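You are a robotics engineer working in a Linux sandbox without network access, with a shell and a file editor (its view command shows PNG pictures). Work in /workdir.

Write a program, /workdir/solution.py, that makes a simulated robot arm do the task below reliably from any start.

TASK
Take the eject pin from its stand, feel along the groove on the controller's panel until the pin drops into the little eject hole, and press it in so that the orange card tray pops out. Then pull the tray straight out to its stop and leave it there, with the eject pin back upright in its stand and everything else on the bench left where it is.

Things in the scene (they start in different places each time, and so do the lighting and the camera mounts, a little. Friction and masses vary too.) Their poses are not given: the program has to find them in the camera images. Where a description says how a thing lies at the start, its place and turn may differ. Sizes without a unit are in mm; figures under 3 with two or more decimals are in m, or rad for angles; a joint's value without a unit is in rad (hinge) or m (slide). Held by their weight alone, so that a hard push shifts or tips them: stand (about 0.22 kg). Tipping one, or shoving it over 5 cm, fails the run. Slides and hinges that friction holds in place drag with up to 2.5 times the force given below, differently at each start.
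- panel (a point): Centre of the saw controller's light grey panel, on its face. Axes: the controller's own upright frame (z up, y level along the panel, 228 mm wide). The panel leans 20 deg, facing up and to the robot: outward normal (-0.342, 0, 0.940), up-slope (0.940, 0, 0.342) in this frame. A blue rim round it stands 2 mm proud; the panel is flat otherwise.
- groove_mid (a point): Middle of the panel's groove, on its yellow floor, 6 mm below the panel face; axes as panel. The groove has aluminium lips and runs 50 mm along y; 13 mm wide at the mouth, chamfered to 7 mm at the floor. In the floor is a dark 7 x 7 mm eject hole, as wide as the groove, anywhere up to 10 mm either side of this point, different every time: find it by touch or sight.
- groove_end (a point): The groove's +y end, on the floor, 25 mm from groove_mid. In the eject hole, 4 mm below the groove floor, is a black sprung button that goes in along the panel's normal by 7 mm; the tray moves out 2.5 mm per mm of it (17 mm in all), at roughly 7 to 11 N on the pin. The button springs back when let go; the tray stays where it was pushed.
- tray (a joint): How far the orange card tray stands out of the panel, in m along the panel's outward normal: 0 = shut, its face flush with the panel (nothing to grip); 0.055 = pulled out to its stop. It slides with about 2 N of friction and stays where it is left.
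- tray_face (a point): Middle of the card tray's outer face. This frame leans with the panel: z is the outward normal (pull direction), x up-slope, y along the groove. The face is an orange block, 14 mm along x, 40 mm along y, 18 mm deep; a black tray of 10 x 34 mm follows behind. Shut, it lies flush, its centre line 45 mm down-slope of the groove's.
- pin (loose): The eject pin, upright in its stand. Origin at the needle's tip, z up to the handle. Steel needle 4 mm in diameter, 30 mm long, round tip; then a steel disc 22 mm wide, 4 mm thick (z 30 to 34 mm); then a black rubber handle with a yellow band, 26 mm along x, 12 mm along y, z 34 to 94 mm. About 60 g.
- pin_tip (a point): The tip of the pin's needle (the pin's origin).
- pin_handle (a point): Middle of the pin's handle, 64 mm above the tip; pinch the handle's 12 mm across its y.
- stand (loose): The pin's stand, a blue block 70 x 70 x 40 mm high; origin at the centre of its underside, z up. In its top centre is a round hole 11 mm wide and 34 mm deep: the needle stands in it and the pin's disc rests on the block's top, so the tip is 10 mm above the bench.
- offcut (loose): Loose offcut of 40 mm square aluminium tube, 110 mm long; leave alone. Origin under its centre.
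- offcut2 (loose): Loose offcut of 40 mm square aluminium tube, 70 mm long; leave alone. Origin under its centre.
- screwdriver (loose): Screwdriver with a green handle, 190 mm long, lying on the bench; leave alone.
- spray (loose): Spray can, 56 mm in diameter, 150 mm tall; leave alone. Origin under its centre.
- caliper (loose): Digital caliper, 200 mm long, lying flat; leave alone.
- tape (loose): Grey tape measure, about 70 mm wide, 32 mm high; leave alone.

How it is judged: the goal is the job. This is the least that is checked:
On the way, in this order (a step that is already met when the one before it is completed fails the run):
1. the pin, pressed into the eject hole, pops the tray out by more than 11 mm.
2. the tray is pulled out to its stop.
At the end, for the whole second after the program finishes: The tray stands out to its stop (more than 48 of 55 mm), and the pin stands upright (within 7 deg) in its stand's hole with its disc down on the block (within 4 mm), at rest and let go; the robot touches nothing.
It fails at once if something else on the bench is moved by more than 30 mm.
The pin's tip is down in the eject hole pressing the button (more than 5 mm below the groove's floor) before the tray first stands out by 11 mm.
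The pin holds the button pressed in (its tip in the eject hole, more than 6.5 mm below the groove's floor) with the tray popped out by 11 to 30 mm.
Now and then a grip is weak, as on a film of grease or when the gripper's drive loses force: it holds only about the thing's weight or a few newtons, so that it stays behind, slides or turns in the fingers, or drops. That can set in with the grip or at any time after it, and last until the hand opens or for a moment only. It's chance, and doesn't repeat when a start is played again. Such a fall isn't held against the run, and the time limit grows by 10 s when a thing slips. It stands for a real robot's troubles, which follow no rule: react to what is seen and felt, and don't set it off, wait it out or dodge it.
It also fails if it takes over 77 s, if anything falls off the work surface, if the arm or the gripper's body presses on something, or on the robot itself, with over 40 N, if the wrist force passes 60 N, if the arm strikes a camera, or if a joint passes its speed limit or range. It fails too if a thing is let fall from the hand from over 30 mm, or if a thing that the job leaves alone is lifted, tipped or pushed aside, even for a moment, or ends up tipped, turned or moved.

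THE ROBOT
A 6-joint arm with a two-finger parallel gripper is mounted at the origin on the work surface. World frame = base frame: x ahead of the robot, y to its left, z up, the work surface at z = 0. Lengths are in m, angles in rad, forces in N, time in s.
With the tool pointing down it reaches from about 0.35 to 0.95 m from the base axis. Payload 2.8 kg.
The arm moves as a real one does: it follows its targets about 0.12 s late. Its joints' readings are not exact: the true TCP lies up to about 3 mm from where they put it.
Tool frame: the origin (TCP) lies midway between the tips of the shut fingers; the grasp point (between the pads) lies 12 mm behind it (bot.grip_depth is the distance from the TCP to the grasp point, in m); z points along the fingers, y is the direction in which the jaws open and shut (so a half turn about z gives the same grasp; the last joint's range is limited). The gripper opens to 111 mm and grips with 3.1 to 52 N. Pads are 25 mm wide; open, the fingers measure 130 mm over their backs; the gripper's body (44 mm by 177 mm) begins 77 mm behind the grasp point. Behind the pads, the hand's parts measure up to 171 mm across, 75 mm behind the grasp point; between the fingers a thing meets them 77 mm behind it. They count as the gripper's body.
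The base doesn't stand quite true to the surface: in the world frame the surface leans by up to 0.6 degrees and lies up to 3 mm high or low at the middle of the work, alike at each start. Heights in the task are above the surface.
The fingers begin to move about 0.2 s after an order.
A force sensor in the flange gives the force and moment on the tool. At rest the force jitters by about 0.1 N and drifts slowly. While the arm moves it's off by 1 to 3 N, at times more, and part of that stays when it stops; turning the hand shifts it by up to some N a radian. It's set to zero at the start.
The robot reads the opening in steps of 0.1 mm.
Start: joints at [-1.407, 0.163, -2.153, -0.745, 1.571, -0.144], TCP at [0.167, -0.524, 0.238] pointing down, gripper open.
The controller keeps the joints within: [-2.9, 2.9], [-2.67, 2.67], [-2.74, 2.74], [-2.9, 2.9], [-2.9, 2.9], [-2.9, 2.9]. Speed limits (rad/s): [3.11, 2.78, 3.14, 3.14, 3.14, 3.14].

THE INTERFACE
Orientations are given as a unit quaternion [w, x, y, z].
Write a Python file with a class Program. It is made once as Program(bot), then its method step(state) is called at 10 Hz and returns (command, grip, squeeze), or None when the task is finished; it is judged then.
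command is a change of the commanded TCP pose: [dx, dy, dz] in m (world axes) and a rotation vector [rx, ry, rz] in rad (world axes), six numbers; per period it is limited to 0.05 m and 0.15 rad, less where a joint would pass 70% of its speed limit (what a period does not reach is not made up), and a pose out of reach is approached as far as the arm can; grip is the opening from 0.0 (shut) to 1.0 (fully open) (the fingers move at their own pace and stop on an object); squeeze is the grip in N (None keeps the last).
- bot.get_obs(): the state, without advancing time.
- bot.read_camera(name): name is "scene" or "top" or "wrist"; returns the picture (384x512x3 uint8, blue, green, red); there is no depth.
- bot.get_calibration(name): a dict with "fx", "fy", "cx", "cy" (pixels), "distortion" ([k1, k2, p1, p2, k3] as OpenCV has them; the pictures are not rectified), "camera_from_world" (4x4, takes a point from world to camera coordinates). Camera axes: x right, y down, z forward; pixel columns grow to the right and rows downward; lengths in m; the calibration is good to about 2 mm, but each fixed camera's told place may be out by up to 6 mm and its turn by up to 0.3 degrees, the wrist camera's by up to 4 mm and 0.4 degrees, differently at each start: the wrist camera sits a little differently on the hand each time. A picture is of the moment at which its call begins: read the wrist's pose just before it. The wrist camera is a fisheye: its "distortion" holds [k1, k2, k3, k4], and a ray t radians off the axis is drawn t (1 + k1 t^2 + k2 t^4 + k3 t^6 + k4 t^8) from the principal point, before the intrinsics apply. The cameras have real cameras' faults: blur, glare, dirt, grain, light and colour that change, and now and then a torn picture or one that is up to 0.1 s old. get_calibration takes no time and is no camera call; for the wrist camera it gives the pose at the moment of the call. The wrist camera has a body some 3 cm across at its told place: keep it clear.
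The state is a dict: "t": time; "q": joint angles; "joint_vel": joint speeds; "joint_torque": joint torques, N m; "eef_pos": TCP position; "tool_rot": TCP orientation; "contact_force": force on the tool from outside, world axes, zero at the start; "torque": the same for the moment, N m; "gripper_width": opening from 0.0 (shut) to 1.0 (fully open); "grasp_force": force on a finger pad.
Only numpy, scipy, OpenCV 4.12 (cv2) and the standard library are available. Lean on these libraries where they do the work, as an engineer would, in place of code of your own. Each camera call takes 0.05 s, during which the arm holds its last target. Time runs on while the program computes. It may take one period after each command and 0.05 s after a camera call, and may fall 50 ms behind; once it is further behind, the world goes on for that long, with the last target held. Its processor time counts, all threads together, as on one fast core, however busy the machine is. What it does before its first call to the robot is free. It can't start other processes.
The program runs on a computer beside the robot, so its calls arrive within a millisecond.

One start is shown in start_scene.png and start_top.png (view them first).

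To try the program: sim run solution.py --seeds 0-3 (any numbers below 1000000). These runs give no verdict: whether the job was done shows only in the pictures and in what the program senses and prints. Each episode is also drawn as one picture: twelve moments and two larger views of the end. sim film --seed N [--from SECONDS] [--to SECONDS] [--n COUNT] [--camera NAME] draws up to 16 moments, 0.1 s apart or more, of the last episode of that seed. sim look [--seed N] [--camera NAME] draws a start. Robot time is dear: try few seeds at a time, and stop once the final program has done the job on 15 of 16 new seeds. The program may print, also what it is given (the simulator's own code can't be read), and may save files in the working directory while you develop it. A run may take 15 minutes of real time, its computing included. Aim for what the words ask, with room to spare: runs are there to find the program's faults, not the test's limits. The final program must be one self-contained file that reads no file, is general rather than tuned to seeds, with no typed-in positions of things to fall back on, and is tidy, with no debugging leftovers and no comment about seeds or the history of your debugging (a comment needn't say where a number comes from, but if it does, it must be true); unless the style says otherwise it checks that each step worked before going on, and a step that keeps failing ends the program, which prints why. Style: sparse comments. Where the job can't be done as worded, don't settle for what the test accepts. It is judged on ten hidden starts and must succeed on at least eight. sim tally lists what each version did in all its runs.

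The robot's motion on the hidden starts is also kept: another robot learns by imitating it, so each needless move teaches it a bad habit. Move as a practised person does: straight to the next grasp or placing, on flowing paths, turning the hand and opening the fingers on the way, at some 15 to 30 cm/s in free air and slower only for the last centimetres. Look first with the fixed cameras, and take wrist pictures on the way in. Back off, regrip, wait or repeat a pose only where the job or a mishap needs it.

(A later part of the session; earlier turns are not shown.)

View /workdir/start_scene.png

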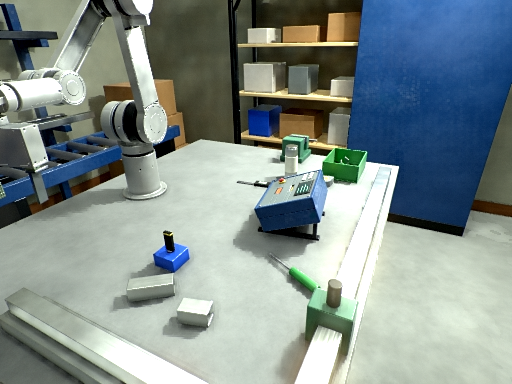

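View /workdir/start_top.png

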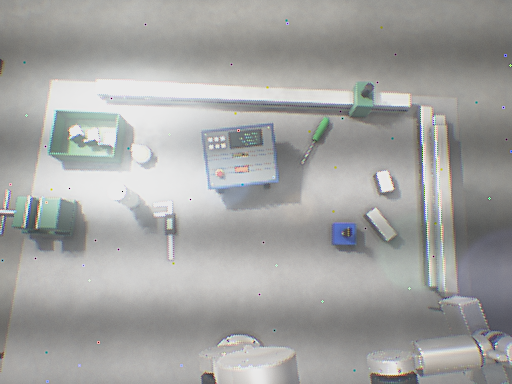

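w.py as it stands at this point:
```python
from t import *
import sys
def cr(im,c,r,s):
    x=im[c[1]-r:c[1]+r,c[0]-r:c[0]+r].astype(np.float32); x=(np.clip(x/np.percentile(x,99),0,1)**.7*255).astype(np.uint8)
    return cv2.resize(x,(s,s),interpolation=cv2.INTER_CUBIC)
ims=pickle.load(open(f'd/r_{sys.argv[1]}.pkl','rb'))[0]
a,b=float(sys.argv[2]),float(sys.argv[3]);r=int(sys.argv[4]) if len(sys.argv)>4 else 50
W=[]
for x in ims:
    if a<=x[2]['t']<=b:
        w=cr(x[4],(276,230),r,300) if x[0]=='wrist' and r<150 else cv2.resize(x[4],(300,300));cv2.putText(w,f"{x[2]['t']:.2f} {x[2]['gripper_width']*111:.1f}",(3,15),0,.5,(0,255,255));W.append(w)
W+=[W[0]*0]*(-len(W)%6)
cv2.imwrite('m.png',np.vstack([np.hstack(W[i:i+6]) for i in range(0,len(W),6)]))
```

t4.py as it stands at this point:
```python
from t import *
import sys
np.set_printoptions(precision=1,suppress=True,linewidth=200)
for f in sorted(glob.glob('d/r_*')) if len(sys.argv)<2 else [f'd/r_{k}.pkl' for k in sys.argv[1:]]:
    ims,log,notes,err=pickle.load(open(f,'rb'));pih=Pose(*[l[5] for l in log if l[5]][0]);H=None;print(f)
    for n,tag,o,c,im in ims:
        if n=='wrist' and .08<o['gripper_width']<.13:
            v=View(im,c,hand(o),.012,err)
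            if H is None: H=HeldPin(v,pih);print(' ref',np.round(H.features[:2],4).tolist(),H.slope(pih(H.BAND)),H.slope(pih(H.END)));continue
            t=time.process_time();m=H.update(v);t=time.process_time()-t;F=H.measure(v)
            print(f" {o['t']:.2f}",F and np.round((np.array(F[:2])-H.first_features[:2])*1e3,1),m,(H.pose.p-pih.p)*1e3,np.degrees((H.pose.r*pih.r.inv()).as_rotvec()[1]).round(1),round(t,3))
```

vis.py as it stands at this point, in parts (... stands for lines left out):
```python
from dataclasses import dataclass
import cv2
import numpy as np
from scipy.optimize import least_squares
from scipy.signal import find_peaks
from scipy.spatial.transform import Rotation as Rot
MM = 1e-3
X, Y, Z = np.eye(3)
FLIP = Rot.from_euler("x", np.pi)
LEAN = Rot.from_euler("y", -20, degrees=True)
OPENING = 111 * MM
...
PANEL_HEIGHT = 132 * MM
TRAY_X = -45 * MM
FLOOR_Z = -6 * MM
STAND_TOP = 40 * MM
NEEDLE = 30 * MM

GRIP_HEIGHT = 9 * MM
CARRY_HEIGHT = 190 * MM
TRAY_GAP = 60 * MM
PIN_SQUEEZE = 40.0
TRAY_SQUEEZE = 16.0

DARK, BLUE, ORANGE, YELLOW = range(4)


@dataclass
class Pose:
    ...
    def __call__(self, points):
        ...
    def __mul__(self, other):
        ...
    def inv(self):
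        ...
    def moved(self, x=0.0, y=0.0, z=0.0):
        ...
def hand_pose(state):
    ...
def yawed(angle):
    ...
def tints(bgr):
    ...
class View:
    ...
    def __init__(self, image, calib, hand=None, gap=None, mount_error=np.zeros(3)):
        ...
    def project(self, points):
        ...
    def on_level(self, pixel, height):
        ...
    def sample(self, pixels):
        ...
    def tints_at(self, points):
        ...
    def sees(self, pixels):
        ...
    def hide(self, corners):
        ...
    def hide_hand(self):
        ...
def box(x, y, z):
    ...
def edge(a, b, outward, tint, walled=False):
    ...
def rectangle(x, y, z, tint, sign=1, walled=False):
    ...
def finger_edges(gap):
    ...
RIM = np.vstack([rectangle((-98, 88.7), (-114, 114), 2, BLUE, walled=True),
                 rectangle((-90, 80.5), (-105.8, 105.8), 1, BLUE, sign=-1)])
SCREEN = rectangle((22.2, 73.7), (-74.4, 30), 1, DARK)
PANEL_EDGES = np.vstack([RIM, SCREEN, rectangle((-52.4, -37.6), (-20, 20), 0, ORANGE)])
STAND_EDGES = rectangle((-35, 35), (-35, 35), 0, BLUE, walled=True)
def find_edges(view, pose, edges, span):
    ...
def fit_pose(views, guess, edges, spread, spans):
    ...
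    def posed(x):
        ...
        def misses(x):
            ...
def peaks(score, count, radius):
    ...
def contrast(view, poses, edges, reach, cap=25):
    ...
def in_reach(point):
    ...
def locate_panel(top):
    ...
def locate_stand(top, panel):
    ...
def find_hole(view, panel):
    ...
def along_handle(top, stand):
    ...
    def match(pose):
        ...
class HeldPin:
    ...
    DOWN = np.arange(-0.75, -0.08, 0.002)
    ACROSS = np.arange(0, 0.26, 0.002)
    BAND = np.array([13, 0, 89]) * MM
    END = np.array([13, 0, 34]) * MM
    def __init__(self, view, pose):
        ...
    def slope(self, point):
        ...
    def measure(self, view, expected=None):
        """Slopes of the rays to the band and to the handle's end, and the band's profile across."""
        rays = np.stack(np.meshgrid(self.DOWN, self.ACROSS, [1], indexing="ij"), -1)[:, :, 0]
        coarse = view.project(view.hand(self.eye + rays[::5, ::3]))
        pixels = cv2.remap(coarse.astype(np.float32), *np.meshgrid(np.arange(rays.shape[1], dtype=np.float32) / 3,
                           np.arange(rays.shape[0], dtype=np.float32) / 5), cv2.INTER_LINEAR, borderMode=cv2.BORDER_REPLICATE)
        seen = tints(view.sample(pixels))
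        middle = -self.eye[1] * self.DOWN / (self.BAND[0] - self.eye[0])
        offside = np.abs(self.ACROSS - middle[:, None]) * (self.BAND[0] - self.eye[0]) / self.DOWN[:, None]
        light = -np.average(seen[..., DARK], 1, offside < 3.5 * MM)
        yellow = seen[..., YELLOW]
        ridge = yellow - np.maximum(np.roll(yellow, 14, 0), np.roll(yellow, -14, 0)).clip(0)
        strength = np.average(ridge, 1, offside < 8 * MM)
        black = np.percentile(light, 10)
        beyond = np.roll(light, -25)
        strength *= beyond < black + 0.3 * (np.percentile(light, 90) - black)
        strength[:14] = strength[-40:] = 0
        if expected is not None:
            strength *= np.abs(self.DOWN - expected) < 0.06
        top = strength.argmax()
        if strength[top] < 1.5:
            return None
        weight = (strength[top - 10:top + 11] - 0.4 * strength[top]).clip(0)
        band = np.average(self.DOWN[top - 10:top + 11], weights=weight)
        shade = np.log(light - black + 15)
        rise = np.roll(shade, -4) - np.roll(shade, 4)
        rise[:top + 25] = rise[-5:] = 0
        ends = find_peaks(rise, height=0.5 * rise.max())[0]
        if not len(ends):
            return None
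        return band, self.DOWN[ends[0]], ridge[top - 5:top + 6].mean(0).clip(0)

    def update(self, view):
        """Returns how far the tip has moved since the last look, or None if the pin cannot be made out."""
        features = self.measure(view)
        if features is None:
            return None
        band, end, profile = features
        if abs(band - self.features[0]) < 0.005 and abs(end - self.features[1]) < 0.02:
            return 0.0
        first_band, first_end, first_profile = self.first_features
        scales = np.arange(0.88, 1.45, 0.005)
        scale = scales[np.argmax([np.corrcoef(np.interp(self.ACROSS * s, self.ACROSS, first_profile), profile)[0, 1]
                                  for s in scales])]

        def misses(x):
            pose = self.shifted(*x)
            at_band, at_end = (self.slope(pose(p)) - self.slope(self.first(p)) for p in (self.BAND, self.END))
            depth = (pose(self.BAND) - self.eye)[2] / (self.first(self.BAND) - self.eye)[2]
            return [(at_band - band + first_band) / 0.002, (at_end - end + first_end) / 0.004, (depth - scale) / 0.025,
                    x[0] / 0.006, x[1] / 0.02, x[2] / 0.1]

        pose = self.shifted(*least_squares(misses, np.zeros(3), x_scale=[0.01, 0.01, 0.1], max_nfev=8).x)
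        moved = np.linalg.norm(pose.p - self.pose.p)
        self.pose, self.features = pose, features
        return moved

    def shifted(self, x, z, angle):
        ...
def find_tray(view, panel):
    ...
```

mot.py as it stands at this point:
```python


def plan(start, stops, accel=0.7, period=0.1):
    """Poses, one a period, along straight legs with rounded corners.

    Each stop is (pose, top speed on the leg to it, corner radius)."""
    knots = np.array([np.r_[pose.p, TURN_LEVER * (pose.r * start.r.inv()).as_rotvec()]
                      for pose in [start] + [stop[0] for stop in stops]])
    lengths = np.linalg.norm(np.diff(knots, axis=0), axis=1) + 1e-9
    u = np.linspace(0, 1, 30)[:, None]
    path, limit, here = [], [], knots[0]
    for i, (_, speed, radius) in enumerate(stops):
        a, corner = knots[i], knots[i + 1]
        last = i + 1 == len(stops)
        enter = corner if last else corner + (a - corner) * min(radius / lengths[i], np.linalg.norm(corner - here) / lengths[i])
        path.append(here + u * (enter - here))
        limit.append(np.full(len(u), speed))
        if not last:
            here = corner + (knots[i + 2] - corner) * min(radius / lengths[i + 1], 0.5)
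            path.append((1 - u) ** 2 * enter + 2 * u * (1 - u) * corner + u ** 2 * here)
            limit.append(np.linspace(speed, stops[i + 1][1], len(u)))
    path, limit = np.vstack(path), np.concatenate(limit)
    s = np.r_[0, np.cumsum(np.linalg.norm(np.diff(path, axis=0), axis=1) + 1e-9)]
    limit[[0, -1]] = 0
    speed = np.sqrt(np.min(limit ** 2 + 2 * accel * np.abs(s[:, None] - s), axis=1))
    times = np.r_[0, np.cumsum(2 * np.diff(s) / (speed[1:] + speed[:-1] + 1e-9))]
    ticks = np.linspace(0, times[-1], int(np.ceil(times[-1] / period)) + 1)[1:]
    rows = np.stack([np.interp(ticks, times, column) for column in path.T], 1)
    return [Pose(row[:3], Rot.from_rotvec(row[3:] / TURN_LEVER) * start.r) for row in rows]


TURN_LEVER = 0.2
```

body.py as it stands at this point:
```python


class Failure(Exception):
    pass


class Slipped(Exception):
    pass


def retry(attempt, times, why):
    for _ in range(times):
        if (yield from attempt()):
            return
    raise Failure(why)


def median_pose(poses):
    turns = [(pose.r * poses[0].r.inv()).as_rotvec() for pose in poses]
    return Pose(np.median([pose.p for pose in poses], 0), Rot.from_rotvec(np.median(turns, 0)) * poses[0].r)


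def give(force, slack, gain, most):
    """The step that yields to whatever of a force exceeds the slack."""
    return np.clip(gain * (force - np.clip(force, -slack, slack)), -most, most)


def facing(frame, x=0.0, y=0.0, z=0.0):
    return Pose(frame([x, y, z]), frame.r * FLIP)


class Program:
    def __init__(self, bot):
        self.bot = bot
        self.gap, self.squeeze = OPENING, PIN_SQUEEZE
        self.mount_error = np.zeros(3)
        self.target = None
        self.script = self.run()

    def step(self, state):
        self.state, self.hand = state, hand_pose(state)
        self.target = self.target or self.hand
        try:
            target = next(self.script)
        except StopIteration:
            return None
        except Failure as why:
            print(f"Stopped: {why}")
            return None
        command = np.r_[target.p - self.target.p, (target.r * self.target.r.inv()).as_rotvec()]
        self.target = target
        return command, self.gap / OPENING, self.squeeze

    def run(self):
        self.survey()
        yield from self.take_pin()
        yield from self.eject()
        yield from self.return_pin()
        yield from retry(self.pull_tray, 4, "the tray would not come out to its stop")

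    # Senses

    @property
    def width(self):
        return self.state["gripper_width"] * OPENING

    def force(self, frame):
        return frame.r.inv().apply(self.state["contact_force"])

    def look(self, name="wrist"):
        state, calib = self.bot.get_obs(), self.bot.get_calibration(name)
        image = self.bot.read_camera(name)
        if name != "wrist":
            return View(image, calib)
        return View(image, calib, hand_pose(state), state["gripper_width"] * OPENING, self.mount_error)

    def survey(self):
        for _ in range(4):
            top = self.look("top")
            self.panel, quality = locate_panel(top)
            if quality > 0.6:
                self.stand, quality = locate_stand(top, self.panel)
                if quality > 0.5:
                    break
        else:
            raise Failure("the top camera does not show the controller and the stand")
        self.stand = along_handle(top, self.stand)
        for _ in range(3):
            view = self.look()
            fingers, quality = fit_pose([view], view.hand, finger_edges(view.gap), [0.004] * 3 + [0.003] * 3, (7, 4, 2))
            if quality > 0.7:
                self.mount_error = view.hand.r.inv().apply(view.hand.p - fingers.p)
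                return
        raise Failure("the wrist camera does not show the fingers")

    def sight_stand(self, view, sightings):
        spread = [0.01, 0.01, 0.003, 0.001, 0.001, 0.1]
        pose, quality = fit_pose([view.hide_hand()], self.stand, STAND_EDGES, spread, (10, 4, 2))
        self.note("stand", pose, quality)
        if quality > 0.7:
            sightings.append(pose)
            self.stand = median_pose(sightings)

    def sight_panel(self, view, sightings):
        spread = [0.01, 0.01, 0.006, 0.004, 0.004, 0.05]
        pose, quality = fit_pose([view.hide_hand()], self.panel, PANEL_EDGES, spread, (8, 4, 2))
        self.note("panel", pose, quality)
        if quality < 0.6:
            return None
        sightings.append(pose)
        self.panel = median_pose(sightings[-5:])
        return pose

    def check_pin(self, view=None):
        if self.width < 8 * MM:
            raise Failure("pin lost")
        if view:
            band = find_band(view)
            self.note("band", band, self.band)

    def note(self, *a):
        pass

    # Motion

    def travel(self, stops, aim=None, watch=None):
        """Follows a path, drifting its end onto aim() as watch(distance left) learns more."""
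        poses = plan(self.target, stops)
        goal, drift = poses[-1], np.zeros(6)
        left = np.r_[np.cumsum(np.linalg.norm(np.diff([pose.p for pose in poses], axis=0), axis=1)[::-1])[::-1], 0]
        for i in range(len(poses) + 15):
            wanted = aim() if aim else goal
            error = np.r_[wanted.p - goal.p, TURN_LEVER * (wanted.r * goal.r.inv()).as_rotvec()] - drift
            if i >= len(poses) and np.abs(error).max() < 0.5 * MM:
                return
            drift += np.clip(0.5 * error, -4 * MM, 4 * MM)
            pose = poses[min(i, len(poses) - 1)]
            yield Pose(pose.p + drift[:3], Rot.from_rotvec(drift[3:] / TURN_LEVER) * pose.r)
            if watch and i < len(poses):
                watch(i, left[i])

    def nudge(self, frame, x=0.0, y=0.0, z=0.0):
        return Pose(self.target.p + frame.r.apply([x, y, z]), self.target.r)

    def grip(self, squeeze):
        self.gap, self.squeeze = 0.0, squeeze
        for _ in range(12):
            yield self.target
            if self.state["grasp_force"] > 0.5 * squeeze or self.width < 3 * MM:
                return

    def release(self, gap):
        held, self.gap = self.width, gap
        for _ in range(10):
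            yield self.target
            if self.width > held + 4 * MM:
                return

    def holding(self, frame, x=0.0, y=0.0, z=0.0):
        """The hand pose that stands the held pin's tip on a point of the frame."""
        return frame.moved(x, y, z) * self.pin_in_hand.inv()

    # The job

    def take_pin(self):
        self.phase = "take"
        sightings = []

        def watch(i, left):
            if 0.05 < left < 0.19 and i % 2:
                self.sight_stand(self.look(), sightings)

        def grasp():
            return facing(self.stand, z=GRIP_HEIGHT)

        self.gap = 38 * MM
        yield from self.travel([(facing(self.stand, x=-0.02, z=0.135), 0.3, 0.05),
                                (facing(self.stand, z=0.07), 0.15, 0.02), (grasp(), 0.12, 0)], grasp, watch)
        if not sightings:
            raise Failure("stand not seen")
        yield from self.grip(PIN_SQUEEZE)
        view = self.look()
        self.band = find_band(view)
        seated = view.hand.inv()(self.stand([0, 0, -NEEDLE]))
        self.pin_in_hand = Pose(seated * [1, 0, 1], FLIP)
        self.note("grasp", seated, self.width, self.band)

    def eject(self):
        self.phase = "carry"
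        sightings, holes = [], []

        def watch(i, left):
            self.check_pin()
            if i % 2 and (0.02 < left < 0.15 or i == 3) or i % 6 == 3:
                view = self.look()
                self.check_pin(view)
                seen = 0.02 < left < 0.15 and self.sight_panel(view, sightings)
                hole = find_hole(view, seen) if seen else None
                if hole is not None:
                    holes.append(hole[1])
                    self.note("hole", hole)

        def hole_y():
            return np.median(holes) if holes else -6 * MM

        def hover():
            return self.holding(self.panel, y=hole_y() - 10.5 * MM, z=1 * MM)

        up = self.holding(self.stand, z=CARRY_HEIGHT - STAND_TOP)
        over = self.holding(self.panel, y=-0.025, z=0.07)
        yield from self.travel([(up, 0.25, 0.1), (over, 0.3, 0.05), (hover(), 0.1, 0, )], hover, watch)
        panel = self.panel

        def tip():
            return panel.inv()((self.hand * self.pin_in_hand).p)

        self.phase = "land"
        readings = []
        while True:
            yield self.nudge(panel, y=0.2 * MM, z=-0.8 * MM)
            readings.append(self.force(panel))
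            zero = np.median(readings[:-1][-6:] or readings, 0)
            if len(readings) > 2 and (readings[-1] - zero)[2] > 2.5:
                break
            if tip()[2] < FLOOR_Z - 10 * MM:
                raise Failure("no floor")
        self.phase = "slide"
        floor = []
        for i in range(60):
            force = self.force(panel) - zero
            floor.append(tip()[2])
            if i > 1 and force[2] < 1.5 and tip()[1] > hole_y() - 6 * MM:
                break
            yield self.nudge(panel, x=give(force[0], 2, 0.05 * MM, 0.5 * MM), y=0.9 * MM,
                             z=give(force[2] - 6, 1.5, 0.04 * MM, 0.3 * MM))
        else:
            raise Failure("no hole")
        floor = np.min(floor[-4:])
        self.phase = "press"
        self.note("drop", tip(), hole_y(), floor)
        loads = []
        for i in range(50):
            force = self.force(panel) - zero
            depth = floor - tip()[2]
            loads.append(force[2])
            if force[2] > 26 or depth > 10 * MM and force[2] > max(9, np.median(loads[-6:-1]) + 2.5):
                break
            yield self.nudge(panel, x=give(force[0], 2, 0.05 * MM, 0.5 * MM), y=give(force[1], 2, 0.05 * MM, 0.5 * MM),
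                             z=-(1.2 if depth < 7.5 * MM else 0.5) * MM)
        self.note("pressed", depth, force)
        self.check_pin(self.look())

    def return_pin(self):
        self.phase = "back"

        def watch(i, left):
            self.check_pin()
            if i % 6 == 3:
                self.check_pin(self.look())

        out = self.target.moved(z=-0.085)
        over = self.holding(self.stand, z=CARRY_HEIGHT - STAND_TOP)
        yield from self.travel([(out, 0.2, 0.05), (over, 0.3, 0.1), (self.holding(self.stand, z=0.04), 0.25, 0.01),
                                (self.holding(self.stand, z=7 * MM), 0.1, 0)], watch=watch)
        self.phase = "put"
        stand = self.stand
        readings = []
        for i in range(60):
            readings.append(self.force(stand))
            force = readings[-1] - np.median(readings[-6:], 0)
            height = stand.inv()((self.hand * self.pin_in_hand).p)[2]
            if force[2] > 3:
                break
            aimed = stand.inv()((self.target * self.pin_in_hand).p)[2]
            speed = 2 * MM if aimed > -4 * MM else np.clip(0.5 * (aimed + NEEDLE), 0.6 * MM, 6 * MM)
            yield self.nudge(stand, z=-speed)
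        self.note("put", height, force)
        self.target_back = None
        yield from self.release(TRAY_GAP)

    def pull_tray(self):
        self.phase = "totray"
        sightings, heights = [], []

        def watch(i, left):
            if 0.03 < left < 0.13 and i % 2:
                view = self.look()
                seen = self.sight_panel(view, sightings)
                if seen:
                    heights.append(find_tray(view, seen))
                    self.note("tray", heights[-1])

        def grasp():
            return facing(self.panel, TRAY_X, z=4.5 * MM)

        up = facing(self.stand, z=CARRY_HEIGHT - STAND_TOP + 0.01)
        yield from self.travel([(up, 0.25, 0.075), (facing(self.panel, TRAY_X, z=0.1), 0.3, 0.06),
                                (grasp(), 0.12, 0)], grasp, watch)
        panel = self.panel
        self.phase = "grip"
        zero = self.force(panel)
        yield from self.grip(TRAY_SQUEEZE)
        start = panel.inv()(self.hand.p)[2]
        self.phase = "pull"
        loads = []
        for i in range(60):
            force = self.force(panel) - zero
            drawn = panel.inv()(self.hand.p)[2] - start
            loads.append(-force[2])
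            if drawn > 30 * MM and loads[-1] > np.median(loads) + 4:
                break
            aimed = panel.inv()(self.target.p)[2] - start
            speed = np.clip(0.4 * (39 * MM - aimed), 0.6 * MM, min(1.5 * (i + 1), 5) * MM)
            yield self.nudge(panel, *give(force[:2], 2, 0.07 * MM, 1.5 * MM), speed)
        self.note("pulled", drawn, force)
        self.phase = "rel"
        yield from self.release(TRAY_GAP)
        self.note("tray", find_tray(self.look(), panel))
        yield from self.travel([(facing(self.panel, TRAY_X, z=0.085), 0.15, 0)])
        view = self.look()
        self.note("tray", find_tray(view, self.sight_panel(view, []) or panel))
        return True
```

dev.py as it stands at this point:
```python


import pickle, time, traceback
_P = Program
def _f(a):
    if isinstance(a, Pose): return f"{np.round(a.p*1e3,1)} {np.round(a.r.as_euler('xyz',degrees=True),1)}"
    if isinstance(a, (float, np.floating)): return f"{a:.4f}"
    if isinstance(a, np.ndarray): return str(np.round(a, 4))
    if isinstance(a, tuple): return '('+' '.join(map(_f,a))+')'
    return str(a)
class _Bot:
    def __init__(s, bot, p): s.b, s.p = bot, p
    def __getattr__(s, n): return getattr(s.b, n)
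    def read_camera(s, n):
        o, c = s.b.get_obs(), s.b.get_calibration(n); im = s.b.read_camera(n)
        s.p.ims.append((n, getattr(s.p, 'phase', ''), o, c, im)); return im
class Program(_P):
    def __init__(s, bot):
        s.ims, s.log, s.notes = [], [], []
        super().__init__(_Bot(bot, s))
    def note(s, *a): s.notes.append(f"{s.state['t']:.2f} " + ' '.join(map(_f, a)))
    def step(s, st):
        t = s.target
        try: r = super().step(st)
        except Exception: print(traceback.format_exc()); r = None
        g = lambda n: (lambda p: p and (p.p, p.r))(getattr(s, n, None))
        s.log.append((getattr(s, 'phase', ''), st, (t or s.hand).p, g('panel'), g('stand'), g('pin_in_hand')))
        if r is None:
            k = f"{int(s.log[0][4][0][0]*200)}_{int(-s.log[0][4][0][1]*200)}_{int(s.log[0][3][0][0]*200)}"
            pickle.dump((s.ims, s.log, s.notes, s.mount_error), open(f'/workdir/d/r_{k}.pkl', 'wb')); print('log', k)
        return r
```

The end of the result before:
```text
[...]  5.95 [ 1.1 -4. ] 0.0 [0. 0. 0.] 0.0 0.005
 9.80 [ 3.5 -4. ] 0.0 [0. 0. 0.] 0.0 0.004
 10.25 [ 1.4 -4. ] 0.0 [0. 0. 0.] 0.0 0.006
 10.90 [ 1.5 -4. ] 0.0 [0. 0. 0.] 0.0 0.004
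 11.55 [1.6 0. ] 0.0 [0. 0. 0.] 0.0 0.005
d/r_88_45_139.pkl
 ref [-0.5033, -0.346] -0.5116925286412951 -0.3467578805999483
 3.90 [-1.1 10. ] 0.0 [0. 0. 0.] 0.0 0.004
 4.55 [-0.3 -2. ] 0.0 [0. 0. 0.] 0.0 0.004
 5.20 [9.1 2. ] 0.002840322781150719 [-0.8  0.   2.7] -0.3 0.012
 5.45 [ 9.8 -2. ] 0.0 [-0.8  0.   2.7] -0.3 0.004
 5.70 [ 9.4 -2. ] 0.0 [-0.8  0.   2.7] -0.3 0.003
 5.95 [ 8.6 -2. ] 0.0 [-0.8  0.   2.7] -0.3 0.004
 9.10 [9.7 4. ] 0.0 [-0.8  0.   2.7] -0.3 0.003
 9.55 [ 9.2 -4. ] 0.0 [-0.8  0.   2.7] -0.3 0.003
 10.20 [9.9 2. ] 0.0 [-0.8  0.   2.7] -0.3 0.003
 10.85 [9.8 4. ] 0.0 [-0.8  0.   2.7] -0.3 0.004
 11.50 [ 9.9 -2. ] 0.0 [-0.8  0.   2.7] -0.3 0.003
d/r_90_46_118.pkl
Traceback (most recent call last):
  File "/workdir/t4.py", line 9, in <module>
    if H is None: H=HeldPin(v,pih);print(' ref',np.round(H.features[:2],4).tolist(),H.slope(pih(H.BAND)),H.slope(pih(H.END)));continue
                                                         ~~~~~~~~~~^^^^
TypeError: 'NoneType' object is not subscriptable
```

```bash
cd /workdir; python3 w.py 90_46_118 3 12
```

View /workdir/m.png

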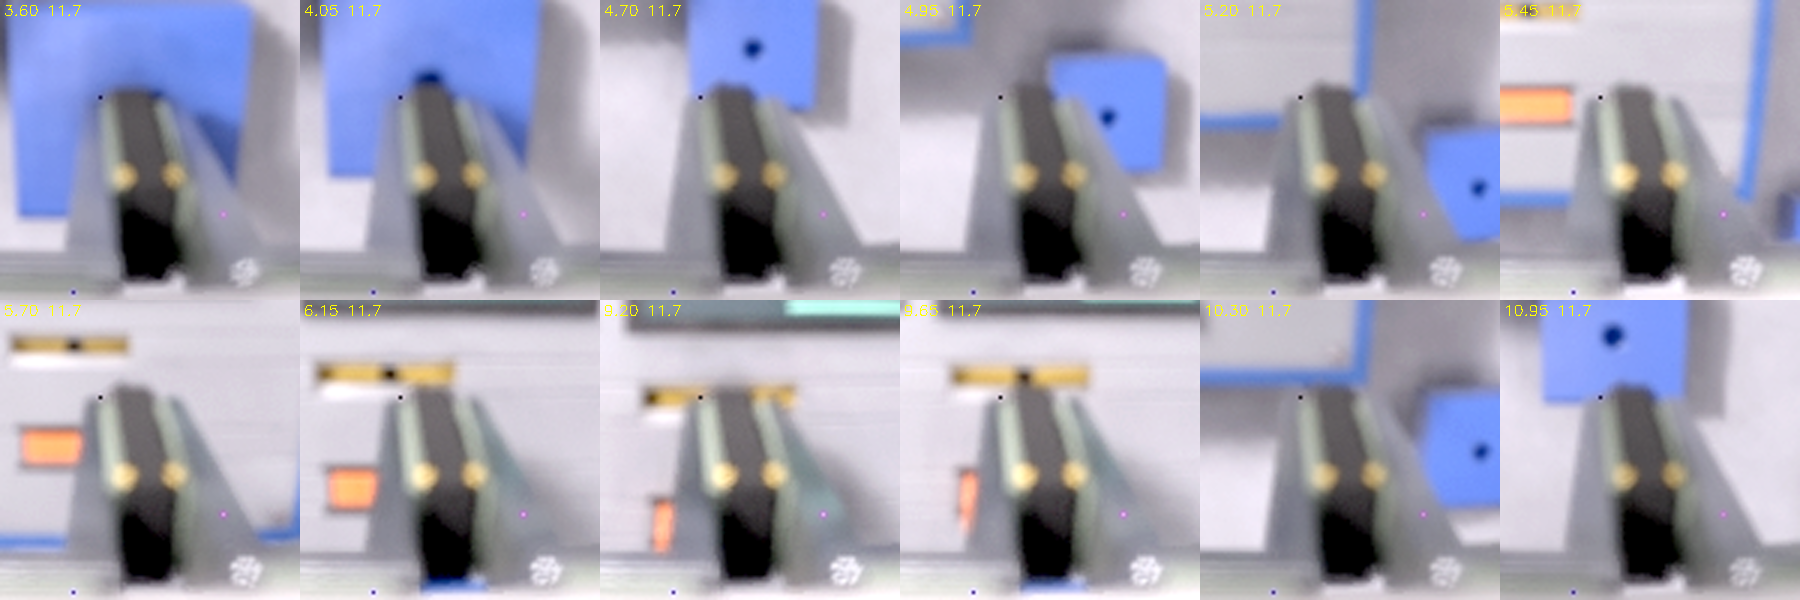

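```bash
cd /workdir; python3 - <<'E'
s=open('vis.py').read()
s=s.replace("""        beyond = np.roll(light, -25)
        strength *= beyond < black + 0.3 * (np.percentile(light, 90) - black)
""","""        flank = np.minimum(np.roll(light, -25), np.roll(light, 30))
        strength *= flank < black + 0.25 * (np.percentile(light, 90) - black)
""")
s=s.replace("""        shade = np.log(light - black + 15)
        rise = np.roll(shade, -4) - np.roll(shade, 4)
""","""        colour = np.log(np.average(colours, 1, np.repeat(offside[..., None] < 3.5 * MM, 3, 2)) + 20)
        rise = (np.roll(colour, -4, 0) - np.roll(colour, 4, 0)).max(1)
""").replace("        seen = tints(view.sample(pixels))\n","        colours = view.sample(pixels)\n        seen = tints(colours)\n")
s=s.replace("if abs(band - self.features[0]) < 0.005 and abs(end - self.features[1]) < 0.02:","if abs(band - self.features[0]) < 0.005:")
s=s.replace("x_scale=[0.01, 0.01, 0.1], max_nfev=8)","x_scale=[0.01, 0.01, 0.1], loss=\"soft_l1\", max_nfev=12)")
open('vis.py','w').write(s)

s=open('mot.py').read()
s=s.replace("def plan(start, stops, accel=0.7, period=0.1):","def plan(start, stops, accel=0.7, brake=0.3, period=0.1):")
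s=s.replace("""    limit[[0, -1]] = 0
    speed = np.sqrt(np.min(limit ** 2 + 2 * accel * np.abs(s[:, None] - s), axis=1))
""","""    limit[[0, -1]] = 0, 0.01
    ahead = s[:, None] - s
    speed = np.sqrt(np.min(limit ** 2 + 2 * np.maximum(accel * ahead, -brake * ahead), axis=1))
""").replace("TURN_LEVER = 0.2","TURN_LEVER = 0.22")
open('mot.py','w').write(s)

s=open('body.py').read()
s=s[:s.index("class Program:")]+'''class Program:
    def __init__(self, bot):
        self.bot = bot
        self.gap, self.squeeze = OPENING, PIN_SQUEEZE
        self.mount_error = np.zeros(3)
        self.target = self.pin = None
        self.holes = []
        self.script = self.run()

    def step(self, state):
        self.state, self.hand = state, hand_pose(state)
        self.target = self.target or self.hand
        try:
            target = next(self.script)
        except StopIteration:
            return None
        except Failure as why:
            print(f"Stopped: {why}")
            return None
        command = np.r_[target.p - self.target.p, (target.r * self.target.r.inv()).as_rotvec()]
        self.target = target
        return command, self.gap / OPENING, self.squeeze

    def run(self):
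        self.survey()
        yield from self.take_pin()
        yield from self.eject()
        yield from self.return_pin()
        yield from self.pull_tray()

    # Senses

    @property
    def width(self):
        return self.state["gripper_width"] * OPENING

    def force(self, frame):
        return frame.r.inv().apply(self.state["contact_force"])

    def tip(self, frame, hand=None):
        return frame.inv()(((hand or self.hand) * self.pin.pose).p)

    def look(self, name="wrist"):
        state, calib = self.bot.get_obs(), self.bot.get_calibration(name)
        image = self.bot.read_camera(name)
        if name != "wrist":
            return View(image, calib)
        return View(image, calib, hand_pose(state), state["gripper_width"] * OPENING, self.mount_error)

    def survey(self):
        for _ in range(4):
            top = self.look("top")
            self.panel, quality = locate_panel(top)
            if quality > 0.6:
                self.stand, quality = locate_stand(top, self.panel)
                if quality > 0.5:
                    break
        else:
            raise Failure("the top camera does not show the controller and the stand")
        self.stand = along_handle(top, self.stand)
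        for _ in range(3):
            view = self.look()
            fingers, quality = fit_pose([view], view.hand, finger_edges(view.gap), [0.004] * 3 + [0.003] * 3, (7, 4, 2))
            self.note("fingers", quality)
            if quality > 0.7:
                self.mount_error = view.hand.r.inv().apply(view.hand.p - fingers.p)
                return
        raise Failure("the wrist camera does not show the fingers")

    def sight_stand(self, view, sightings):
        spread = [0.01, 0.01, 0.003, 0.001, 0.001, 0.1]
        pose, quality = fit_pose([view.hide_hand()], self.stand, STAND_EDGES, spread, (10, 4, 2))
        self.note("stand", pose, quality)
        if quality > 0.7:
            sightings.append(pose)
            self.stand = median_pose(sightings)

    def sight_panel(self, view, sightings):
        spread = [0.01, 0.01, 0.006, 0.004, 0.004, 0.05]
        pose, quality = fit_pose([view.hide_hand()], self.panel, PANEL_EDGES, spread, (8, 4, 2))
        self.note("panel", pose, quality)
        if quality < 0.6:
            return None
        sightings.append(pose)
        self.panel = median_pose(sightings[-3:])
        return pose

    def check_pin(self, view=None):
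        if self.width < 8 * MM:
            raise Failure("pin lost")
        if view:
            moved = self.pin.update(view)
            if moved != 0:
                self.note("SLIP", moved, self.pin.pose)

    def note(self, *a):
        pass

    # Motion

    def travel(self, stops, aim=None, watch=None):
        """Follows a path, drifting its end onto aim() as watch(tick, distance left) learns more."""
        poses = plan(self.target, stops)
        goal, drift = poses[-1], np.zeros(6)
        left = np.r_[np.cumsum(np.linalg.norm(np.diff([pose.p for pose in poses], axis=0), axis=1)[::-1])[::-1], 0]
        for i in range(len(poses) + 15):
            wanted = aim() if aim else goal
            error = np.r_[wanted.p - goal.p, TURN_LEVER * (wanted.r * goal.r.inv()).as_rotvec()] - drift
            if i >= len(poses) and np.abs(error).max() < 0.5 * MM:
                return
            drift += np.clip(0.5 * error, -4 * MM, 4 * MM)
            pose = poses[min(i, len(poses) - 1)]
            yield Pose(pose.p + drift[:3], Rot.from_rotvec(drift[3:] / TURN_LEVER) * pose.r)
            if watch and i < len(poses):
                watch(i, left[i])

    def nudge(self, frame, x=0.0, y=0.0, z=0.0):
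        return Pose(self.target.p + frame.r.apply([x, y, z]), self.target.r)

    def grip(self, squeeze):
        self.gap, self.squeeze = 0.0, squeeze
        for _ in range(12):
            yield self.target
            if self.state["grasp_force"] > 0.5 * squeeze or self.width < 3 * MM:
                return

    def release(self, gap):
        held, self.gap = self.width, gap
        for _ in range(10):
            yield self.target
            if self.width > held + 4 * MM:
                return

    def holding(self, frame, x=0.0, y=0.0, z=0.0):
        """The hand pose that stands the held pin's tip on a point of the frame."""
        return frame.moved(x, y, z) * self.pin.pose.inv()

    # The job

    def take_pin(self):
        self.phase = "take"
        sightings = []

        def watch(i, left):
            if 0.05 < left < 0.19 and i % 2:
                self.sight_stand(self.look(), sightings)

        def grasp():
            return facing(self.stand, z=GRIP_HEIGHT)

        self.gap = 38 * MM
        yield from self.travel([(facing(self.stand, x=-0.02, z=0.135), 0.3, 0.05),
                                (facing(self.stand, z=0.07), 0.16, 0.02), (grasp(), 0.15, 0)], grasp, watch)
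        if not sightings:
            raise Failure("stand not seen")
        yield from self.grip(PIN_SQUEEZE)
        view = self.look()
        seated = view.hand.inv()(self.stand([0, 0, -NEEDLE]))
        self.pin = HeldPin(view, Pose(seated * [1, 0, 1], FLIP))
        self.note("grasp", seated, self.width, self.pin.features and self.pin.features[:2])

    def eject(self):
        self.phase = "carry"
        sightings = []

        def watch(i, left):
            self.check_pin()
            near = 0.015 < left < 0.13 and i % 2
            if near or i in (3, 8):
                view = self.look()
                self.check_pin(view)
                seen = near and self.sight_panel(view, sightings)
                hole = find_hole(view, seen) if seen else None
                if hole is not None:
                    self.holes.append(hole[1])
                    self.note("hole", hole)

        def hover():
            return self.holding(self.panel, x=-0.5 * MM, y=self.hole_y() - 10 * MM, z=2 * MM)

        up = self.holding(self.stand, z=CARRY_HEIGHT - STAND_TOP)
        over = self.holding(self.panel, y=-0.025, z=0.07)
        yield from self.travel([(up, 0.25, 0.1), (over, 0.3, 0.05), (hover(), 0.12, 0)], hover, watch)
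        zero = yield from self.land()
        yield from self.feel_for_hole(zero)
        yield from self.press(zero)

    def hole_y(self):
        return np.median(self.holes) if self.holes else -8 * MM

    def land(self):
        self.phase = "land"
        readings = []
        while self.tip(self.panel)[2] > FLOOR_Z - 10 * MM:
            yield self.nudge(self.panel, y=0.2 * MM, z=-0.8 * MM)
            readings.append(self.force(self.panel))
            zero = np.median(readings[-7:], 0)
            if len(readings) > 2 and (readings[-1] - zero)[2] > 2.5:
                return zero
        raise Failure("no floor")

    def feel_for_hole(self, zero):
        self.phase = "slide"
        yield self.nudge(self.panel, y=0.6 * MM, z=0.6 * MM)
        for i in range(60):
            force = self.force(self.panel) - zero
            if i > 1 and force[2] < 1.5 and self.tip(self.panel)[1] > self.hole_y() - 5.5 * MM:
                self.note("drop", self.tip(self.panel), self.hole_y())
                yield self.nudge(self.panel, y=1.2 * MM, z=-0.8 * MM)
                return
            yield self.nudge(self.panel, x=give(force[0], 2, 0.05 * MM, 0.5 * MM), y=0.9 * MM,
                             z=give(force[2] - 6, 1.5, 0.04 * MM, 0.3 * MM))
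        raise Failure("no hole")

    def press(self, zero):
        self.phase = "press"
        loads, met = [], None
        for i in range(50):
            force, height = self.force(self.panel) - zero, self.tip(self.panel)[2]
            if met is None and force[2] > 5:
                met = height
            stroke = 0 if met is None else met - height
            loads.append(force[2])
            if force[2] > 26 or stroke > 5.5 * MM and force[2] > max(9, np.median(loads[-6:-1]) + 2.5):
                break
            yield self.nudge(self.panel, *give(force[:2], 2, 0.05 * MM, 0.5 * MM), -(1.2 if stroke < 3.5 * MM else 0.6) * MM)
        self.note("pressed", stroke, force)
        self.check_pin(self.look())

    def return_pin(self):
        self.phase = "back"

        def watch(i, left):
            self.check_pin()
            if i == 8 or 0.015 < left < 0.12 and i % 3 == 0:
                self.check_pin(self.look())

        def hover():
            return self.holding(self.stand, z=6 * MM)

        out = self.nudge(self.panel, z=0.085)
        over = self.holding(self.stand, z=CARRY_HEIGHT - STAND_TOP)
        yield from self.travel([(out, 0.2, 0.05), (over, 0.3, 0.1), (self.holding(self.stand, z=0.04), 0.25, 0.01),
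                                (hover(), 0.15, 0)], hover, watch)
        self.phase = "put"
        stand = self.stand
        readings = []
        for i in range(60):
            readings.append(self.force(stand))
            force = readings[-1] - np.median(readings[-6:], 0)
            if force[2] > 3:
                break
            aimed = self.tip(stand, self.target)[2]
            speed = 2 * MM if aimed > -4 * MM else np.clip(0.45 * (aimed + NEEDLE - 1 * MM), 0.7 * MM, 6 * MM)
            yield self.nudge(stand, z=-speed)
        self.note("put", self.tip(stand), force)
        yield from self.release(TRAY_GAP)

    def pull_tray(self):
        self.phase = "totray"
        sightings, heights = [], []

        def watch(i, left):
            if 0.03 < left < 0.13 and i % 2:
                view = self.look()
                seen = self.sight_panel(view, sightings)
                if seen:
                    heights.append(find_tray(view, seen))
                    self.note("tray", heights[-1])

        def grasp():
            return facing(self.panel, TRAY_X, z=4.5 * MM)

        up = facing(self.stand, z=CARRY_HEIGHT - STAND_TOP + 0.01)
        yield from self.travel([(up, 0.25, 0.075), (facing(self.panel, TRAY_X, z=0.1), 0.3, 0.06),
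                                (grasp(), 0.13, 0)], grasp, watch)
        panel = self.panel
        self.phase = "grip"
        zero = self.force(panel)
        yield from self.grip(TRAY_SQUEEZE)
        start = panel.inv()(self.hand.p)[2]
        self.phase = "pull"
        loads = []
        for i in range(40):
            force = self.force(panel) - zero
            drawn = panel.inv()(self.hand.p)[2] - start
            loads.append(-force[2])
            if drawn > 30 * MM and loads[-1] > np.median(loads) + 4:
                break
            aimed = panel.inv()(self.target.p)[2] - start
            speed = np.clip(0.4 * (36.5 * MM - aimed), 0.5 * MM, min(1.5 * (i + 1), 5) * MM)
            yield self.nudge(panel, *give(force[:2], 4, 0.08 * MM, 1.5 * MM), speed)
        self.note("pulled", drawn, force)
        self.phase = "rel"
        yield from self.release(TRAY_GAP)
        self.note("tray", find_tray(self.look(), panel))
        yield from self.travel([(facing(self.panel, TRAY_X, z=0.085), 0.15, 0)])
        view = self.look()
        self.note("tray", find_tray(view, self.sight_panel(view, []) or panel))
        return True
'''
open('body.py','w').write(s)
s=open('vis.py').read().replace("TRAY_SQUEEZE = 16.0","TRAY_SQUEEZE = 13.0");open('vis.py','w').write(s)
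s=open('dev.py').read().replace("g('pin_in_hand')","s.pin and (s.pin.pose.p, s.pin.pose.r)").replace("print('log', k)","""print('log', k)
            for n in s.notes:
                if n.split()[1] not in ('stand', 'panel', 'hole', 'fingers'): print(n)
            print('weak', [(round(l[1]['t'], 1), round(l[1]['grasp_force'])) for l in s.log if l[0] in ('carry', 'land', 'slide', 'press', 'back', 'pull') and l[1]['grasp_force'] < 10][:12])""")
open('dev.py','w').write(s)
E
python3 t4.py 90_46_118 88_45_139 94_51_111; cat vis.py mot.py body.py dev.py > run.py; sim run run.py --seeds 6-17 | grep -v drawn
```

```text
d/r_90_46_118.pkl
 ref [-0.5388, -0.374] -0.5534966295708081 -0.37113431238003447
 4.05 [-0. 32.] 0.0 [0. 0. 0.] 0.0 0.005
 4.70 [0.1 4. ] 0.0 [0. 0. 0.] 0.0 0.006
 4.95 [0.3 4. ] 0.0 [0. 0. 0.] 0.0 0.004
 5.20 [0.5 4. ] 0.0 [0. 0. 0.] 0.0 0.004
 5.45 [0.5 4. ] 0.0 [0. 0. 0.] 0.0 0.004
 5.70 [0.1 4. ] 0.0 [0. 0. 0.] 0.0 0.004
 6.15 [0.5 4. ] 0.0 [0. 0. 0.] 0.0 0.004
 9.20 [0.7 4. ] 0.0 [0. 0. 0.] 0.0 0.004
 9.65 [ 0.7 32. ] 0.0 [0. 0. 0.] 0.0 0.005
 10.30 [0.2 4. ] 0.0 [0. 0. 0.] 0.0 0.004
 10.95 [0. 4.] 0.0 [0. 0. 0.] 0.0 0.004
d/r_88_45_139.pkl
 ref [-0.5033, -0.348] -0.5116925286412951 -0.3467578805999483
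 3.90 [-1.1 10. ] 0.0 [0. 0. 0.] 0.0 0.004
 4.55 [-0.3 -2. ] 0.0 [0. 0. 0.] 0.0 0.005
 5.20 [9.1 4. ] 0.002824652152285505 [-0.2  0.   2.8] 0.1 0.015
 5.45 [9.8 0. ] 0.0 [-0.2  0.   2.8] 0.1 0.005
 5.70 [9.4 0. ] 0.0 [-0.2  0.   2.8] 0.1 0.005
 5.95 [213. 176.] 0.02653174409469697 [23.5  0.  14.6] 2.0 0.014
 9.10 [9.7 6. ] 0.026049474006941735 [0.3 0.  2.9] 0.4 0.015
 9.55 [171.1 140. ] 0.03150639224805801 [23.5  0.  24.2] 7.4 0.02
 10.20 [9.9 0. ] 0.03345944485571357 [-1.1  0.   1.5] -0.9 0.015
 10.85 [9.8 6. ] 0.0 [-1.1  0.   1.5] -0.9 0.004
 11.50 [9.9 0. ] 0.0 [-1.1  0.   1.5] -0.9 0.004
d/r_94_51_111.pkl
 ref [-0.5635, -0.39] -0.574814609651541 -0.3874408637618902
 3.90 [0.3 0. ] 0.0 [0. 0. 0.] 0.0 0.004
 4.55 [-0.6  0. ] 0.0 [0. 0. 0.] 0.0 0.004
 5.20 [-1.7  6. ] 0.0 [0. 0. 0.] 0.0 0.004
 5.45 [-1.6  0. ] 0.0 [0. 0. 0.] 0.0 0.004
 5.70 [-1.9  0. ] 0.0 [0. 0. 0.] 0.0 0.004
 5.95 [-2.  0.] 0.0 [0. 0. 0.] 0.0 0.004
 9.30 [-0.4  0. ] 0.0 [0. 0. 0.] 0.0 0.004
 9.75 [-2.1  0. ] 0.0 [0. 0. 0.] 0.0 0.004
 10.40 [-1.6  6. ] 0.0 [0. 0. 0.] 0.0 0.004
 11.05 [-0.6  0. ] 0.0 [0. 0. 0.] 0.0 0.004
 11.70 [-0.  0.] 0.0 [0. 0. 0.] 0.0 0.004
seed 6: ran (21.8 s)
  peaks (forces smoothed over 0.04 s; joint_speed as a share of its limit): {'wrist_N': 28.59, 'joint_speed': 0.32}
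  printed:
    log 92_47_113
    3.90 grasp [-0.0001 -0.0009  0.0401] 0.0117 (-0.5617 -0.4700)
    8.65 drop [ 0.0001 -0.002  -0.0059] 0.0018
    10.05 pressed 0.0071 [-5.0748  2.7335 23.4928]
    14.35 put [-0.0003 -0.0001 -0.03  ] [-0.574   1.8596  6.3972]
    16.25 tray 0.0200
    16.50 tray 0.0250
    16.75 tray 0.0210
    19.40 pulled 0.0376 [ 13.0085   5.6525 -17.0017]
    19.70 tray 0.0560
    20.45 tray 0.0580
    weak []
seed 7: ran (21.3 s)
  peaks (forces smoothed over 0.04 s; joint_speed as a share of its limit): {'wrist_N': 26.06, 'joint_speed': 0.3}
  printed:
    log 90_47_135
    3.60 grasp [0.0001 0.0002 0.0401] 0.0117 (-0.5331 -0.3700)
    4.60 SLIP 0.0024 [ 0.9  0.  42.4] [180.   0.   0.]
    7.95 drop [ 0.0012  0.0027 -0.0018] 0.0077
    9.25 pressed 0.0076 [-3.6635 -0.8144 21.1972]
    13.75 put [ 0.0007 -0.0007 -0.0286] [-3.1363  0.9235 11.3014]
    15.85 tray 0.0170
    16.10 tray 0.0180
    16.35 tray 0.0190
    18.90 pulled 0.0375 [ 13.0502   3.2015 -16.8524]
    19.20 tray 0.0540
    19.95 tray 0.0570
    weak [(17.4, 10)]
seed 8: ran (11.2 s)
  peaks (forces smoothed over 0.04 s; joint_speed as a share of its limit): {'wrist_N': 1.97, 'joint_speed': 0.28}
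  printed:
    Stopped: no floor
    log 88_53_122
    3.55 grasp [-0.0001  0.      0.0401] 0.0117 (-0.5544 -0.3800)
    6.45 SLIP 0.0298 [24.8  0.  56.4] [180.    3.1   0. ]
    weak []
seed 9: ran (22.55 s)
  peaks (forces smoothed over 0.04 s; joint_speed as a share of its limit): {'wrist_N': 22.38, 'joint_speed': 0.28}
  printed:
    log 91_53_137
    3.50 grasp [-0.      0.0001  0.0399] 0.0117 (-0.5454 -0.3740)
    8.60 drop [ 0.0016  0.0037 -0.0051] 0.0080
    10.10 pressed 0.0074 [ 0.9718 -0.4476 16.9712]
    14.80 put [ 0.0001 -0.0004 -0.0301] [-2.4358 -0.0431  7.2888]
    16.90 tray 0.0220
    17.15 tray 0.0230
    17.40 tray 0.0210
    20.15 pulled 0.0375 [-1.1679 -4.8271 -9.6656]
    20.45 tray 0.0550
    21.20 tray 0.0550
    weak []
seed 10: ran (20.0 s)
  peaks (forces smoothed over 0.04 s; joint_speed as a share of its limit): {'wrist_N': 28.93, 'joint_speed': 0.31}
  printed:
    log 96_43_121
    3.65 grasp [-0.0005 -0.0004  0.0403] 0.0117 (-0.5450 -0.3840)
    7.65 drop [ 0.0007 -0.0115 -0.0025] -0.0080
    8.75 pressed 0.0063 [-3.2866 -0.7056 18.5889]
    12.85 put [ 0.0005 -0.0006 -0.0301] [-2.1994  0.8918 11.6133]
    14.55 tray 0.0190
    14.80 tray 0.0230
    15.05 tray 0.0220
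    17.60 pulled 0.0377 [ 14.8068   3.3697 -18.872 ]
    17.90 tray 0.0570
    18.65 tray 0.0600
    weak []
seed 11: ran (22.95 s)
  peaks (forces smoothed over 0.04 s; joint_speed as a share of its limit): {'wrist_N': 34.96, 'joint_speed': 0.29}
  printed:
    log 90_53_117
    3.60 grasp [-0.0007 -0.0007  0.0403] 0.0117 (-0.5535 -0.3860)
    7.85 drop [ 0.0011  0.0023 -0.0014] 0.0077
    8.15 pressed 0.0008 [-4.4541 -5.6063 38.5198]
    8.15 SLIP 0.0161 [14.5  0.  45.8] [180.   -0.8   0. ]
    9.10 SLIP 0.0161 [-0.5  0.  39.8] [180.  -0.   0.]
    12.75 put [ 0.0003 -0.0008 -0.0295] [-1.4161  1.1444  9.9432]
    15.05 tray 0.0040
    15.30 tray 0.0030
    20.75 pulled 0.0494 [-0.7463 -1.7292 -0.4957]
    21.05 tray 0.0020
    21.60 tray 0.0040
    weak [(16.8, 0), (16.9, 0), (16.9, 0), (17.1, 0), (17.1, 0), (17.2, 0), (17.4, 0), (17.4, 0), (17.6, 0), (17.6, 0), (17.8, 0), (17.9, 0)]
seed 12: ran (22.3 s)
  peaks (forces smoothed over 0.04 s; joint_speed as a share of its limit): {'wrist_N': 26.47, 'joint_speed': 0.26}
  printed:
    log 104_36_122
    4.00 grasp [-0.0006 -0.0007  0.0402] 0.0117 (-0.5402 -0.3700)
    8.65 drop [ 0.0012 -0.0113 -0.0044] -0.0068
    10.15 pressed 0.0098 [-2.673  -0.3044 22.0211]
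    14.55 put [-0.0002 -0.0003 -0.03  ] [-1.7716  0.0649  3.6878]
    16.65 tray 0.0160
    16.90 tray 0.0190
    17.15 tray 0.0190
    19.90 pulled 0.0377 [ 11.2992   3.5257 -15.0999]
    20.20 tray 0.0550
    20.95 tray 0.0570
    weak []
seed 13: ran (22.15 s)
  peaks (forces smoothed over 0.04 s; joint_speed as a share of its limit): {'wrist_N': 27.44, 'joint_speed': 0.34}
  printed:
    log 109_33_127
    4.20 grasp [-0.0002 -0.0008  0.04  ] 0.0117 (-0.5560 -0.3860)
    8.30 drop [ 0.0009  0.0037 -0.0033] 0.0090
    10.50 pressed 0.0078 [-1.2166 -0.743  19.5231]
    10.50 SLIP 0.0105 [-3.   0.  29.9] [1.8e+02 1.0e-01 0.0e+00]
    14.70 put [-0.     -0.0003 -0.0294] [-1.0946  2.1087 11.3411]
    16.60 tray 0.0170
    16.85 tray 0.0190
    17.10 tray 0.0200
    19.75 pulled 0.0377 [ 12.8581   4.2404 -16.5243]
    20.05 tray 0.0550
    20.80 tray 0.0560
    weak []
seed 14: ran (21.4 s)
  peaks (forces smoothed over 0.04 s; joint_speed as a share of its limit): {'wrist_N': 24.89, 'joint_speed': 0.26}
  printed:
    log 99_41_137
    3.80 grasp [ 0.0003 -0.      0.0398] 0.0117 (-0.5544 -0.3860)
    8.35 drop [ 0.0011 -0.0023 -0.0046] 0.0008
    9.75 pressed 0.0074 [-3.801   1.0183 22.2434]
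    13.95 put [-0.0001 -0.0004 -0.03  ] [-1.0151  0.2888  3.8061]
    15.85 tray 0.0210
    16.10 tray 0.0200
    16.35 tray 0.0190
    19.10 pulled 0.0375 [  0.157   -4.6496 -11.7776]
    19.40 tray 0.0560
    20.05 tray 0.0570
    weak []
seed 15: ran (21.45 s)
  peaks (forces smoothed over 0.04 s; joint_speed as a share of its limit): {'wrist_N': 28.45, 'joint_speed': 0.37}
  printed:
    log 83_32_138
    3.90 grasp [-0.0002 -0.0011  0.0405] 0.0117 (-0.5144 -0.3640)
    8.40 drop [-0.0004 -0.0096 -0.0003] -0.0080
    9.50 pressed 0.0068 [-2.6752 -2.1097 18.1293]
    9.50 SLIP 0.0088 [ 3.7  0.  32.6] [1.8e+02 1.0e-01 0.0e+00]
    10.45 SLIP 0.0039 [ 3.   0.  36.4] [180.    0.7   0. ]
    13.60 put [ 0.0001 -0.0008 -0.026 ] [-1.7214  1.898  13.4001]
    15.90 tray 0.0210
    16.15 tray 0.0200
    16.40 tray 0.0200
    19.05 pulled 0.0377 [ 12.9826   8.5079 -20.2511]
    19.35 tray 0.0560
    20.10 tray 0.0570
    weak []
seed 16: ran (21.9 s)
  peaks (forces smoothed over 0.04 s; joint_speed as a share of its limit): {'wrist_N': 24.24, 'joint_speed': 0.3}
  printed:
    log 85_54_130
    3.70 grasp [-0.0001 -0.0008  0.0401] 0.0117 (-0.5650 -0.3900)
    8.55 drop [ 0.0007 -0.0128 -0.0041] -0.0103
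    9.85 pressed 0.0076 [-3.5016  0.3428 18.3331]
    14.35 put [ 0.0001 -0.0008 -0.0301] [-1.3945  2.2221 11.2826]
    16.45 tray 0.0210
    16.70 tray 0.0210
    16.95 tray 0.0190
    19.50 pulled 0.0376 [  9.5276   8.284  -11.8777]
    19.80 tray 0.0550
    20.55 tray 0.0560
    weak []
seed 17: ran (13.05 s)
  peaks (forces smoothed over 0.04 s; joint_speed as a share of its limit): {'wrist_N': 1.89, 'joint_speed': 0.25}
  printed:
    Stopped: no floor
    log 90_57_129
    3.60 grasp [-0.0002 -0.0007  0.0401] 0.0117 (-0.5331 -0.3640)
    6.30 SLIP 0.0753 [69.4  0.  68.7] [180.   37.6   0. ]
    weak []
12 run
```

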